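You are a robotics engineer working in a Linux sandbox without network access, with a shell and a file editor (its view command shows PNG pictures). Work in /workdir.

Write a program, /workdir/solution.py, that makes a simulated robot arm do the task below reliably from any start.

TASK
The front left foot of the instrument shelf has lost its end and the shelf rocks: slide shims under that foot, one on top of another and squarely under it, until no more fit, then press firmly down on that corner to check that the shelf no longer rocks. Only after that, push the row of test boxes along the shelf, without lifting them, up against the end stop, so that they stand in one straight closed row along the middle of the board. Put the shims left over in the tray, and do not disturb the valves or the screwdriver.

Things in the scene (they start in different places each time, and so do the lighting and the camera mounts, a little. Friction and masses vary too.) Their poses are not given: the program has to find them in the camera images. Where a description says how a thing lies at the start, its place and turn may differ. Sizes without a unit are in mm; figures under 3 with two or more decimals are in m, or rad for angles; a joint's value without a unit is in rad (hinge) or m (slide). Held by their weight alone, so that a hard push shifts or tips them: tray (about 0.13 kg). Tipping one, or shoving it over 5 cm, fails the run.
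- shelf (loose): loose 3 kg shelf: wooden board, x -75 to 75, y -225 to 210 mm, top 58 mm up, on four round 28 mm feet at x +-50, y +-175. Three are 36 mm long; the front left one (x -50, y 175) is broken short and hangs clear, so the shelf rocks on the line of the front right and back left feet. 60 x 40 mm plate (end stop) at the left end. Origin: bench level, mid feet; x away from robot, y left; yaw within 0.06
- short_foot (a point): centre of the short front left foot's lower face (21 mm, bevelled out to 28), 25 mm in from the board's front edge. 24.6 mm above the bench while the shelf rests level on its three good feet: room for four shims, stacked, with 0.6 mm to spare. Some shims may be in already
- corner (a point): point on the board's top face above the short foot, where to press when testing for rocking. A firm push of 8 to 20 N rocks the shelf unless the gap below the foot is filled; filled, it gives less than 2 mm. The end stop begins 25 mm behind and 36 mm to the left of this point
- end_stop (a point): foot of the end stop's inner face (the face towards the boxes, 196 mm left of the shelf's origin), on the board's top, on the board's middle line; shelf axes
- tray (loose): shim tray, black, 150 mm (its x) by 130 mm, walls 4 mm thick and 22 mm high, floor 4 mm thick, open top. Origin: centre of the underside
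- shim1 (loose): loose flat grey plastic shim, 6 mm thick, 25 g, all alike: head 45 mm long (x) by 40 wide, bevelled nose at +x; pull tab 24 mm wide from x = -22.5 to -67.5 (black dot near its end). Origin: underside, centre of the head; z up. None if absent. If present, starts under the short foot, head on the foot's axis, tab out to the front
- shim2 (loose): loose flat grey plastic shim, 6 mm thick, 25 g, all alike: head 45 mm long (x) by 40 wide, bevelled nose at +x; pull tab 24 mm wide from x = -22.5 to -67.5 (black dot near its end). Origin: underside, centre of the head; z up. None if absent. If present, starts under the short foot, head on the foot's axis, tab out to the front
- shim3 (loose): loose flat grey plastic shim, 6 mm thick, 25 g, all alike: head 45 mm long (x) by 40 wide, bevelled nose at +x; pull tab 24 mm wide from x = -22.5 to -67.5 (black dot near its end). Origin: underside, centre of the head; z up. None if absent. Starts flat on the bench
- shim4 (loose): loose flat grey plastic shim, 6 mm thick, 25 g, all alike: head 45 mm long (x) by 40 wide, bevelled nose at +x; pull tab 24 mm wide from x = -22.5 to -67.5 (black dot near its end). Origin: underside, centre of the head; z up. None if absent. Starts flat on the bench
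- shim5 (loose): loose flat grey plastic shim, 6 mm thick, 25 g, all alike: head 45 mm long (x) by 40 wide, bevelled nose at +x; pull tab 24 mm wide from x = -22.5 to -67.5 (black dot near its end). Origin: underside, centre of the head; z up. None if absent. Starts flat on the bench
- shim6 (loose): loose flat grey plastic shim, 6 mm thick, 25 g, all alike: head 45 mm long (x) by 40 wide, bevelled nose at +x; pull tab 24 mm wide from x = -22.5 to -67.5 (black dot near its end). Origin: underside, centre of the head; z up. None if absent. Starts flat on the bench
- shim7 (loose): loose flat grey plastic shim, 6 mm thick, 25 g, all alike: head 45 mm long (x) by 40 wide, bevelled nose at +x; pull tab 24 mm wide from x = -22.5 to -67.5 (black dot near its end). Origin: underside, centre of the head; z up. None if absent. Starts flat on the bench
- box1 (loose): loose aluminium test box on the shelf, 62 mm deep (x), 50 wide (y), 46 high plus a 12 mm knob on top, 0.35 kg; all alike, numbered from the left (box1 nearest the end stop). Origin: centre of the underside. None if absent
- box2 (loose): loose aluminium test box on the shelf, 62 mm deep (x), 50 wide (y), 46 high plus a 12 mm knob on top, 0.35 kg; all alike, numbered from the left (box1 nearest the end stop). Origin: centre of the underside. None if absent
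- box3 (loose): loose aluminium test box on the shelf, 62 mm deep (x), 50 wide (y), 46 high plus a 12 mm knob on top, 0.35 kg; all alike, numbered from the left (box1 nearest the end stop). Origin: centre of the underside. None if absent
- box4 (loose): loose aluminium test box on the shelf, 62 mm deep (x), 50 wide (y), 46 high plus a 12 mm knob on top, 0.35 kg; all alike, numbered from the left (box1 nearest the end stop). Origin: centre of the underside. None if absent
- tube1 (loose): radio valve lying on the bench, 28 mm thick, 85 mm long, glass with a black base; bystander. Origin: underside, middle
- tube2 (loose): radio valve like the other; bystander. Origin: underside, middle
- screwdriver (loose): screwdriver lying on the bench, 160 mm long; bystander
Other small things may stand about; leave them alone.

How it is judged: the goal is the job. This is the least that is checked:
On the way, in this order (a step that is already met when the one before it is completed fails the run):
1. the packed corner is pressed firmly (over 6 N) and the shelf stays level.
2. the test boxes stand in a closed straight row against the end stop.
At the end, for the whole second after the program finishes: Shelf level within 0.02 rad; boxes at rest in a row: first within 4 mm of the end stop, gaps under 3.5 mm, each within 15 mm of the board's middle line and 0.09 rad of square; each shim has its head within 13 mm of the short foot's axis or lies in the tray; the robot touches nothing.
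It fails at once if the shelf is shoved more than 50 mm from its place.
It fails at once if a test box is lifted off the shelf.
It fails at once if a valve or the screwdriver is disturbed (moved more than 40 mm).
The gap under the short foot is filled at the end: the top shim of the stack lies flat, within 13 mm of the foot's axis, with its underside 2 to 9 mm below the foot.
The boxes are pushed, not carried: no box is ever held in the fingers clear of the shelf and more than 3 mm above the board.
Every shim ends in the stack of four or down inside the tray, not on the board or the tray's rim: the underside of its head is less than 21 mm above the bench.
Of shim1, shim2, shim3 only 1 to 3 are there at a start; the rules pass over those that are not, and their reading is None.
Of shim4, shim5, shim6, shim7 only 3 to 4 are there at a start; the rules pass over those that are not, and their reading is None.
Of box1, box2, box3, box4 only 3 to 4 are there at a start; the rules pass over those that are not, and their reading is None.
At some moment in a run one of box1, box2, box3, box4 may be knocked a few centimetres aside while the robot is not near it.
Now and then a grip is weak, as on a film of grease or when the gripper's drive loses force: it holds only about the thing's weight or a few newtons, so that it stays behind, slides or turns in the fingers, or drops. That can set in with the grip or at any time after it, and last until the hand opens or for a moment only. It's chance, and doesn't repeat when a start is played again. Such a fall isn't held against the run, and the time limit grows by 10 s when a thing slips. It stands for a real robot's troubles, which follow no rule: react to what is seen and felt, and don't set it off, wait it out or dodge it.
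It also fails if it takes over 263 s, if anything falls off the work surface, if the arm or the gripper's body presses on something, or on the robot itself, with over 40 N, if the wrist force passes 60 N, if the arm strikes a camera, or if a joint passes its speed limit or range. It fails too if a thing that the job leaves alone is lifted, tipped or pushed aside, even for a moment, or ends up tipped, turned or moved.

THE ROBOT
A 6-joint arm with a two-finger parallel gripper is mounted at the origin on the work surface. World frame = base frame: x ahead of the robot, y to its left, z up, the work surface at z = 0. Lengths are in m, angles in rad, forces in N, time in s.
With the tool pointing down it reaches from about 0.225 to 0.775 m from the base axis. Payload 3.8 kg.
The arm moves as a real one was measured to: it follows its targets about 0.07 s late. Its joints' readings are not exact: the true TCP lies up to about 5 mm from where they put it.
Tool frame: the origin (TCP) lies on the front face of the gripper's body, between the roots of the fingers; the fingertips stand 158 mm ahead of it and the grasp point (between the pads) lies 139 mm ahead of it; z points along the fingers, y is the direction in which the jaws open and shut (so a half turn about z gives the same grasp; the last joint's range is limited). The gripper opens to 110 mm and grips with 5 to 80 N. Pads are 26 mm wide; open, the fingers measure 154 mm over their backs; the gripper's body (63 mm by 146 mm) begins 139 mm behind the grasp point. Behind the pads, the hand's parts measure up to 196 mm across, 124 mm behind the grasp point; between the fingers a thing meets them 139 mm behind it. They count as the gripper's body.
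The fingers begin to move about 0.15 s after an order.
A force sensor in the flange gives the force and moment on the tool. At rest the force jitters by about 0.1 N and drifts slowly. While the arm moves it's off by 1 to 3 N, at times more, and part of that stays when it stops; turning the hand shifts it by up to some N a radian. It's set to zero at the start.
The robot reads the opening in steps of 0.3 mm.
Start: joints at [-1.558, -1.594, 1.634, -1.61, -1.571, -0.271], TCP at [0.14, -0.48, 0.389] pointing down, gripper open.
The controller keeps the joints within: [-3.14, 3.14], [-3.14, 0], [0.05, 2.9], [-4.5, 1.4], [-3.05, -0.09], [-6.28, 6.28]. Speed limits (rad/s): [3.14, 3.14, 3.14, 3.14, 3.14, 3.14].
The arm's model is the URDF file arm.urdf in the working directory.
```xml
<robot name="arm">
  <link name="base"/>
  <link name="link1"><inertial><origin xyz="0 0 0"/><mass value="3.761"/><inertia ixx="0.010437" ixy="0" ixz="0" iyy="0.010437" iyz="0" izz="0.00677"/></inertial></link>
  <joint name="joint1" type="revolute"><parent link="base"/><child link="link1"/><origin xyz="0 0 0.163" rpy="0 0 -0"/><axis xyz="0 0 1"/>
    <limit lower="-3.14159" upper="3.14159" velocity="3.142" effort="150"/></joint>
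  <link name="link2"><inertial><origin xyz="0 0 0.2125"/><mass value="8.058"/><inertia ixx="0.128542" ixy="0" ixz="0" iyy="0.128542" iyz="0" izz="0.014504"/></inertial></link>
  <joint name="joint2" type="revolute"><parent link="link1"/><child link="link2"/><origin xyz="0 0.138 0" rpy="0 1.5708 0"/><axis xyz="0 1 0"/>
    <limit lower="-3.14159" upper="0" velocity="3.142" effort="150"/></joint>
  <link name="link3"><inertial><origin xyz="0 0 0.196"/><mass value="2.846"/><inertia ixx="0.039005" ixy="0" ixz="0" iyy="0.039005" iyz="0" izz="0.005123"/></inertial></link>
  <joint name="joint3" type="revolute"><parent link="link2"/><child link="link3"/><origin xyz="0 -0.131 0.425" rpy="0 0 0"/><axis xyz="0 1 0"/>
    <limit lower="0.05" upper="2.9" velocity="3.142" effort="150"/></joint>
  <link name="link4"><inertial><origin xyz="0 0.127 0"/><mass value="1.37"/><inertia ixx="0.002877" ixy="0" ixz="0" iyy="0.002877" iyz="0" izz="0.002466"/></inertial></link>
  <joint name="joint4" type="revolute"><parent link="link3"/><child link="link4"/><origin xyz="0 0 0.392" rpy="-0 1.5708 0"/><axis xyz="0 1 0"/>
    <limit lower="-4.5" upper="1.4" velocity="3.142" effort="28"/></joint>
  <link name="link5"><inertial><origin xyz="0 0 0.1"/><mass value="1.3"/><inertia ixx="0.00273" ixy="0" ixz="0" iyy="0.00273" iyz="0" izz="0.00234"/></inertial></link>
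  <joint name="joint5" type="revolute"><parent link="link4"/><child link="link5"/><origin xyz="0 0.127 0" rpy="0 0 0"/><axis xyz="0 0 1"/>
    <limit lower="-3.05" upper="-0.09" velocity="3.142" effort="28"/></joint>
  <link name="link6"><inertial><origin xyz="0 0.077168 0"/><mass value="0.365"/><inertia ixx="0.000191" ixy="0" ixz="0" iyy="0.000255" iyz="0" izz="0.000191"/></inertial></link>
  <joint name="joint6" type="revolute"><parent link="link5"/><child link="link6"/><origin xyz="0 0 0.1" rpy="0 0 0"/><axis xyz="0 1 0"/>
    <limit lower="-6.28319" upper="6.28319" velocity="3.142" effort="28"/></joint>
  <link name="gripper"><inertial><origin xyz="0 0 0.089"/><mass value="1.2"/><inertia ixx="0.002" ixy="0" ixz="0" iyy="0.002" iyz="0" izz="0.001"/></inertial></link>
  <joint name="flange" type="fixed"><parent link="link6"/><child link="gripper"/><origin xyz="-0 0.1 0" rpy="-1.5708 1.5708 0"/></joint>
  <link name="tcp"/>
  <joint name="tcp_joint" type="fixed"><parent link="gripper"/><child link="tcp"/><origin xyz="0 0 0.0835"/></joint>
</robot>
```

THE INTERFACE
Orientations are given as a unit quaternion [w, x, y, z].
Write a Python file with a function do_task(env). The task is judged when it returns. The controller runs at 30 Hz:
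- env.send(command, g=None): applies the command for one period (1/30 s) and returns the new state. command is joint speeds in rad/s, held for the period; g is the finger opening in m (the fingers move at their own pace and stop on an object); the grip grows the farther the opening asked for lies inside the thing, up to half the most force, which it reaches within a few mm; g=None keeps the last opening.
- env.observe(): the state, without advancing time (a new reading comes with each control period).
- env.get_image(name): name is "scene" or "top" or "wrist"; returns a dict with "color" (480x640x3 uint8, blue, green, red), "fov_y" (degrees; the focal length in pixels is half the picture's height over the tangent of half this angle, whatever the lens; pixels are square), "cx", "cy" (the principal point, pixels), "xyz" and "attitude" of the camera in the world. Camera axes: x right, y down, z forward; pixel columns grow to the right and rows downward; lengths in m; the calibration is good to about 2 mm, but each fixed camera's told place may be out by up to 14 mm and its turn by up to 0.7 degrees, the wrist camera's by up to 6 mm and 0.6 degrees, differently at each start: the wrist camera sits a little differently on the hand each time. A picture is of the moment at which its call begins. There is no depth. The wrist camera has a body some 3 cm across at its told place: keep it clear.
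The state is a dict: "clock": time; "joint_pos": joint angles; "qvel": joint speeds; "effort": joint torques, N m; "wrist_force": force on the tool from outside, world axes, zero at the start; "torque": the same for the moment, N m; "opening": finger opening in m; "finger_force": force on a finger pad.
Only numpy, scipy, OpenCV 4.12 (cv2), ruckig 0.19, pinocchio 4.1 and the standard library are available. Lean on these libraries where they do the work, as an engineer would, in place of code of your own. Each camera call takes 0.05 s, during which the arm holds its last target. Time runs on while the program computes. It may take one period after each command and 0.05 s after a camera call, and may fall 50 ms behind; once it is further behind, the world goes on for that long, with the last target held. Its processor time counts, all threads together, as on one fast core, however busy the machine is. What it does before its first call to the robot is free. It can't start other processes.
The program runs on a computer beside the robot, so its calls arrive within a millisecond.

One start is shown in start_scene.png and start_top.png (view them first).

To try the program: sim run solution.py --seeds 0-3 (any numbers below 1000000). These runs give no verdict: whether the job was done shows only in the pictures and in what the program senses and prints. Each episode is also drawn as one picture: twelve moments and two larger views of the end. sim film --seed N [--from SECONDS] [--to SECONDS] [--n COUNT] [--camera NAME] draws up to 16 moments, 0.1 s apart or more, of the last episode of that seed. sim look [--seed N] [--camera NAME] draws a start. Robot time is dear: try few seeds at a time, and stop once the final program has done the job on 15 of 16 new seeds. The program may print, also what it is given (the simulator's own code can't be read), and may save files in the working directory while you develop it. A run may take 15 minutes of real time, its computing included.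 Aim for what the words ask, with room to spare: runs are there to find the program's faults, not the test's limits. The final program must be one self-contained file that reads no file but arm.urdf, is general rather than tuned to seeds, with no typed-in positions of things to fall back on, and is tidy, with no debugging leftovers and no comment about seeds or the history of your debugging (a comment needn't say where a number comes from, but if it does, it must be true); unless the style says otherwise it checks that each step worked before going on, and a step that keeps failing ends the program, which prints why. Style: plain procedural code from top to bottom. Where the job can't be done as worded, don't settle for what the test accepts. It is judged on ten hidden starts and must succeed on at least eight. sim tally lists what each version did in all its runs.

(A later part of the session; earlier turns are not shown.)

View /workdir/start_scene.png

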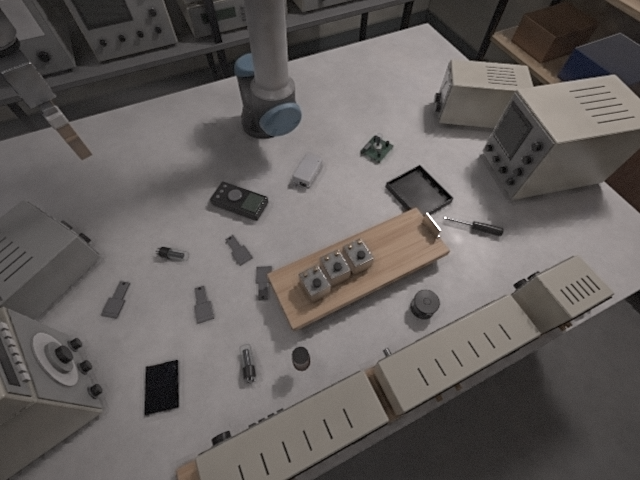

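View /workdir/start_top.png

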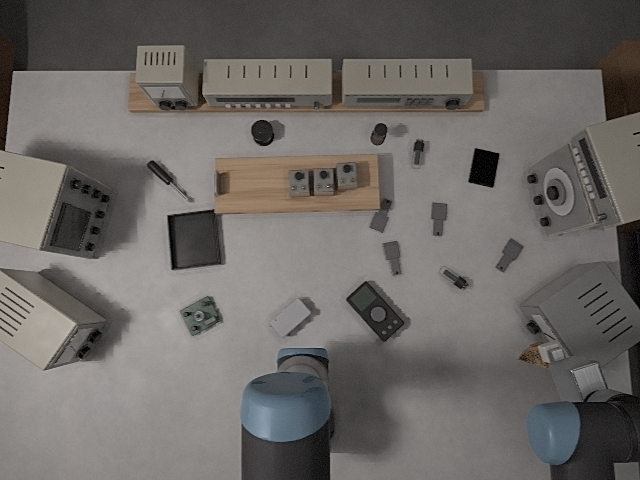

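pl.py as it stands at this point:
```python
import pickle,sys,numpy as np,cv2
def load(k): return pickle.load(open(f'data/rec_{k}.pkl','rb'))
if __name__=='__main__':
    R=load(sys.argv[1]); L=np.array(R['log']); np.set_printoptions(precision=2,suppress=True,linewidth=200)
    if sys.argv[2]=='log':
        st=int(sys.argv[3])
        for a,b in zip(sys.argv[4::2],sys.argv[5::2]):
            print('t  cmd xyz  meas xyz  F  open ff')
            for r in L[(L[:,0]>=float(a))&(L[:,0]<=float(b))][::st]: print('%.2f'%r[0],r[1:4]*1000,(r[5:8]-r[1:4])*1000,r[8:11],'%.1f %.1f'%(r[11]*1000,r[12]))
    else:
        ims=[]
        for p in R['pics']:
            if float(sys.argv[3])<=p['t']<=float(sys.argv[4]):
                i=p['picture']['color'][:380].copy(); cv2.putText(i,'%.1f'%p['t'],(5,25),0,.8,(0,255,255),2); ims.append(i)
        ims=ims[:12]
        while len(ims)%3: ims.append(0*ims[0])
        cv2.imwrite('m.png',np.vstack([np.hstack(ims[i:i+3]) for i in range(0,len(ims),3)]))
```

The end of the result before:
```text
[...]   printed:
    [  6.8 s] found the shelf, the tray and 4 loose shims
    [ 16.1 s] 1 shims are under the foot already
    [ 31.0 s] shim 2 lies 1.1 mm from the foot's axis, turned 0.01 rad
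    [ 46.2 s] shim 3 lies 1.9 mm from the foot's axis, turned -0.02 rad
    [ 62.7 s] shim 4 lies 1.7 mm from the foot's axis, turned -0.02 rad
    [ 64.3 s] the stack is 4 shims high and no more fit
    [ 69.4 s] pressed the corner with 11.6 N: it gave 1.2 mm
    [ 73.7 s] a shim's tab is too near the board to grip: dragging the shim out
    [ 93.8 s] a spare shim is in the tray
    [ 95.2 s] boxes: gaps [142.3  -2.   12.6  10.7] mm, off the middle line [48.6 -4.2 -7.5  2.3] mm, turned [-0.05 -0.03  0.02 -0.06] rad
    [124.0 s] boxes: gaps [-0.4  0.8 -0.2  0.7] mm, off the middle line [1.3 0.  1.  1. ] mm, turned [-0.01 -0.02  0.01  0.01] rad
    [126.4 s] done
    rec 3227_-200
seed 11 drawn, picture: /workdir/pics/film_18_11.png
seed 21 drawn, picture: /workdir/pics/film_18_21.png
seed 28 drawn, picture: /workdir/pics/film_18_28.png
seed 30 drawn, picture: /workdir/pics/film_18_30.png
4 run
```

View /workdir/pics/film_18_30.png

```bash
cd /workdir; python3 pl.py 2995_-591 pics 66 96; cp m.png m1.png; python3 pl.py 2937_-452 pics 82 135;  python3 pl.py 3227_-200 log 4 117 123 | cut -c1-110
```

View /workdir/m1.png

View /workdir/m.png

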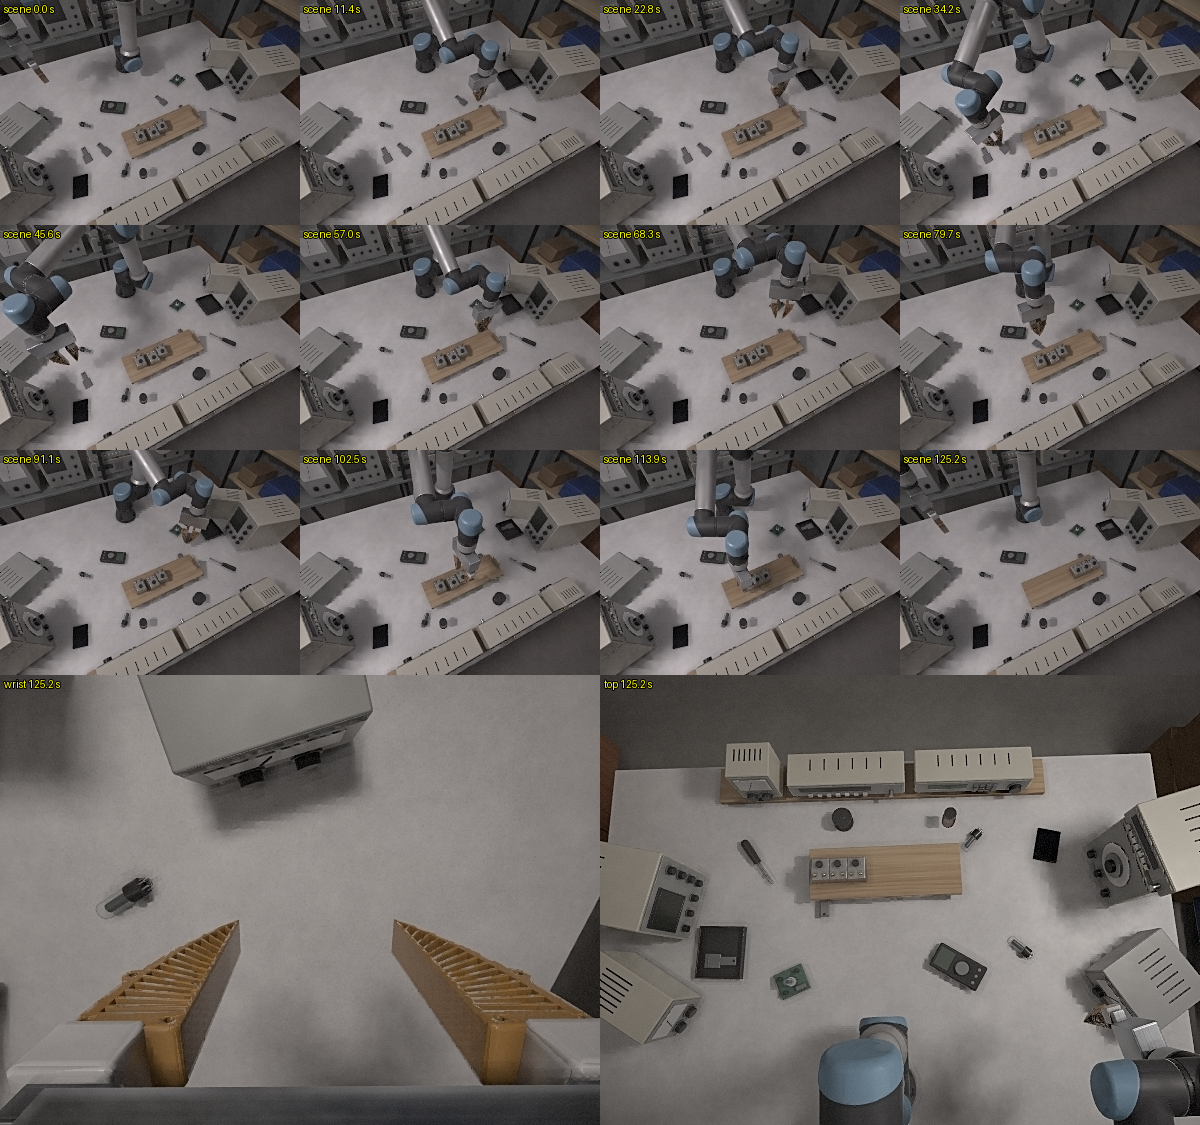

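```text
t  cmd xyz  meas xyz  F  open ff
117.02 [571.81 -60.19  66.1 ] [-0.14 -3.14 -0.01] [-2.7  -1.38  0.26] 30.1 0.0
117.15 [572.12 -53.53  66.1 ] [-0.15 -3.16  0.  ] [-2.23 -3.25 -0.43] 30.1 0.5
117.28 [572.43 -46.87  66.1 ] [-0.15 -3.19  0.  ] [-2.55 -2.64 -0.83] 30.1 0.4
117.42 [572.73 -40.21  66.1 ] [-0.16 -3.32  0.01] [-1.95 -3.79 -0.29] 30.1 0.8
117.55 [573.04 -33.55  66.1 ] [-0.15 -3.38  0.02] [-2.7  -5.43 -0.04] 30.1 2.1
117.68 [573.35 -26.89  66.1 ] [-0.16 -3.53  0.02] [-2.89 -4.98  0.3 ] 30.1 1.5
117.82 [573.66 -20.23  66.1 ] [-0.15 -3.53  0.02] [-3.26 -4.67 -0.18] 30.1 1.5
117.95 [573.97 -13.57  66.1 ] [-0.16 -3.52  0.01] [-2.94 -4.94  0.11] 30.1 1.5
118.08 [574.28  -6.92  66.1 ] [-0.16 -3.53  0.02] [-2.79 -5.09  0.14] 30.1 1.5
118.22 [574.58  -0.26  66.1 ] [-0.15 -3.53  0.01] [-2.67 -4.11  0.7 ] 30.1 1.5
118.35 [574.89   6.4   66.1 ] [-0.15 -3.53  0.01] [-2.41 -4.56  0.59] 30.1 1.5
118.48 [575.2   13.06  66.1 ] [-0.15 -3.53  0.01] [-2.99 -5.28 -0.37] 30.1 1.5
118.62 [575.51  19.72  66.1 ] [-0.15 -3.53  0.01] [-2.96 -5.44  0.37] 30.1 1.5
118.75 [575.82  26.38  66.1 ] [-0.15 -3.53  0.01] [-3.5  -4.79  0.35] 30.1 1.5
118.88 [576.12  33.04  66.1 ] [-0.14 -3.53  0.01] [-2.46 -5.32  0.86] 30.1 1.5
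119.02 [576.43  39.7   66.1 ] [-0.14 -3.53  0.  ] [-3.42 -4.85  1.  ] 30.1 1.5
119.15 [576.74  46.36  66.1 ] [-0.15 -3.53 -0.  ] [-2.91 -4.88  0.35] 30.1 1.5
119.28 [577.05  53.02  66.1 ] [-0.14 -3.52  0.01] [-2.86 -4.82  0.84] 30.1 1.5
119.42 [577.36  59.68  66.1 ] [-0.14 -3.54  0.  ] [-2.08 -4.3   0.32] 30.1 1.5
119.55 [577.67  66.34  66.1 ] [-0.12 -3.54  0.03] [-3.05 -5.14 -0.34] 30.1 1.6
119.68 [577.97  73.    66.1 ] [-0.13 -3.54  0.02] [-2.32 -5.93  0.79] 30.1 1.6
119.82 [578.28  79.66  66.1 ] [-0.12 -3.54  0.01] [-2.88 -4.86  0.31] 30.1 1.6
119.95 [578.59  86.32  66.1 ] [-0.12 -3.54  0.01] [-3.01 -4.79  0.18] 30.1 1.5
120.08 [578.9   92.98  66.1 ] [-0.13 -3.53 -0.  ] [-2.86 -5.27 -0.06] 30.1 1.5
120.22 [579.15  98.41  66.1 ] [-0.09 -2.59  0.  ] [-3.12 -3.75  0.1 ] 30.1 1.4
120.35 [579.2   99.52  66.1 ] [-0.   -0.54 -0.01] [-3.33 -4.2   0.11] 30.1 1.4
120.48 [579.22  99.98  66.1 ] [-0.01 -0.7  -0.01] [-3.77 -4.62  0.23] 30.1 1.6
120.62 [579.25 100.65  66.1 ] [-0.   -0.76 -0.  ] [-3.53 -4.71  0.46] 30.1 1.5
120.75 [579.28 101.31  66.1 ] [-0.02 -0.74 -0.01] [-3.24 -4.21  0.16] 30.1 1.5
120.88 [579.31 101.98  66.1 ] [-0.01 -0.75 -0.01] [-3.35 -4.13  0.4 ] 30.1 1.5
121.02 [579.35 102.64  66.1 ] [-0.   -0.75 -0.01] [-3.19 -4.59  0.57] 30.1 1.5
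121.15 [579.38 103.31  66.1 ] [-0.   -0.75 -0.01] [-2.86 -4.64  0.88] 30.1 1.5
121.28 [579.41 103.98  66.1 ] [ 0.   -0.75 -0.  ] [-2.96 -4.52  0.57] 30.1 1.5
121.42 [579.44 104.64  66.1 ] [ 0.   -0.75 -0.01] [-3.25 -4.5   1.17] 30.1 1.5
121.55 [579.47 105.31  66.1 ] [-0.01 -0.75 -0.01] [-3.33 -4.77  1.05] 30.1 1.6
121.68 [579.5  105.97  66.1 ] [-0.04 -1.26 -0.01] [-4.29 -9.83  1.31] 30.1 3.9
121.82 [579.53 106.64  66.1 ] [-0.05 -1.79  0.01] [ -4.84 -13.65   2.17] 30.1 5.8
121.95 [579.45 104.    66.11] [ 0.04  0.4  -0.02] [-2.96 -3.46  0.34] 30.1 0.8
122.08 [579.16  97.7   66.11] [ 0.13  2.91 -0.  ] [-3.06 -1.6   0.13] 30.1 0.0
122.22 [579.12  96.88  67.  ] [-0.02  0.   -0.84] [-2.8  -1.76  0.45] 30.1 0.0
122.35 [579.12  96.88  86.78] [ -0.57  -0.03 -12.52] [-2.99 -0.67 -2.31] 30.1 0.0
122.48 [579.12  96.88 121.2 ] [ -0.12  -0.   -15.82] [-2.31 -1.9   0.92] 30.1 0.0
122.62 [579.12  96.88 134.85] [ 0.61 -0.02 -3.07] [-2.7  -1.18  2.18] 30.1 0.0
122.75 [578.88  96.95 135.06] [ 0.4  -0.08  0.25] [-2.35 -2.37  0.38] 30.1 0.0
122.88 [573.42  98.7  136.4 ] [ 3.27 -1.11 -0.94] [-2.78 -1.55 -1.13] 39.0 0.0
```

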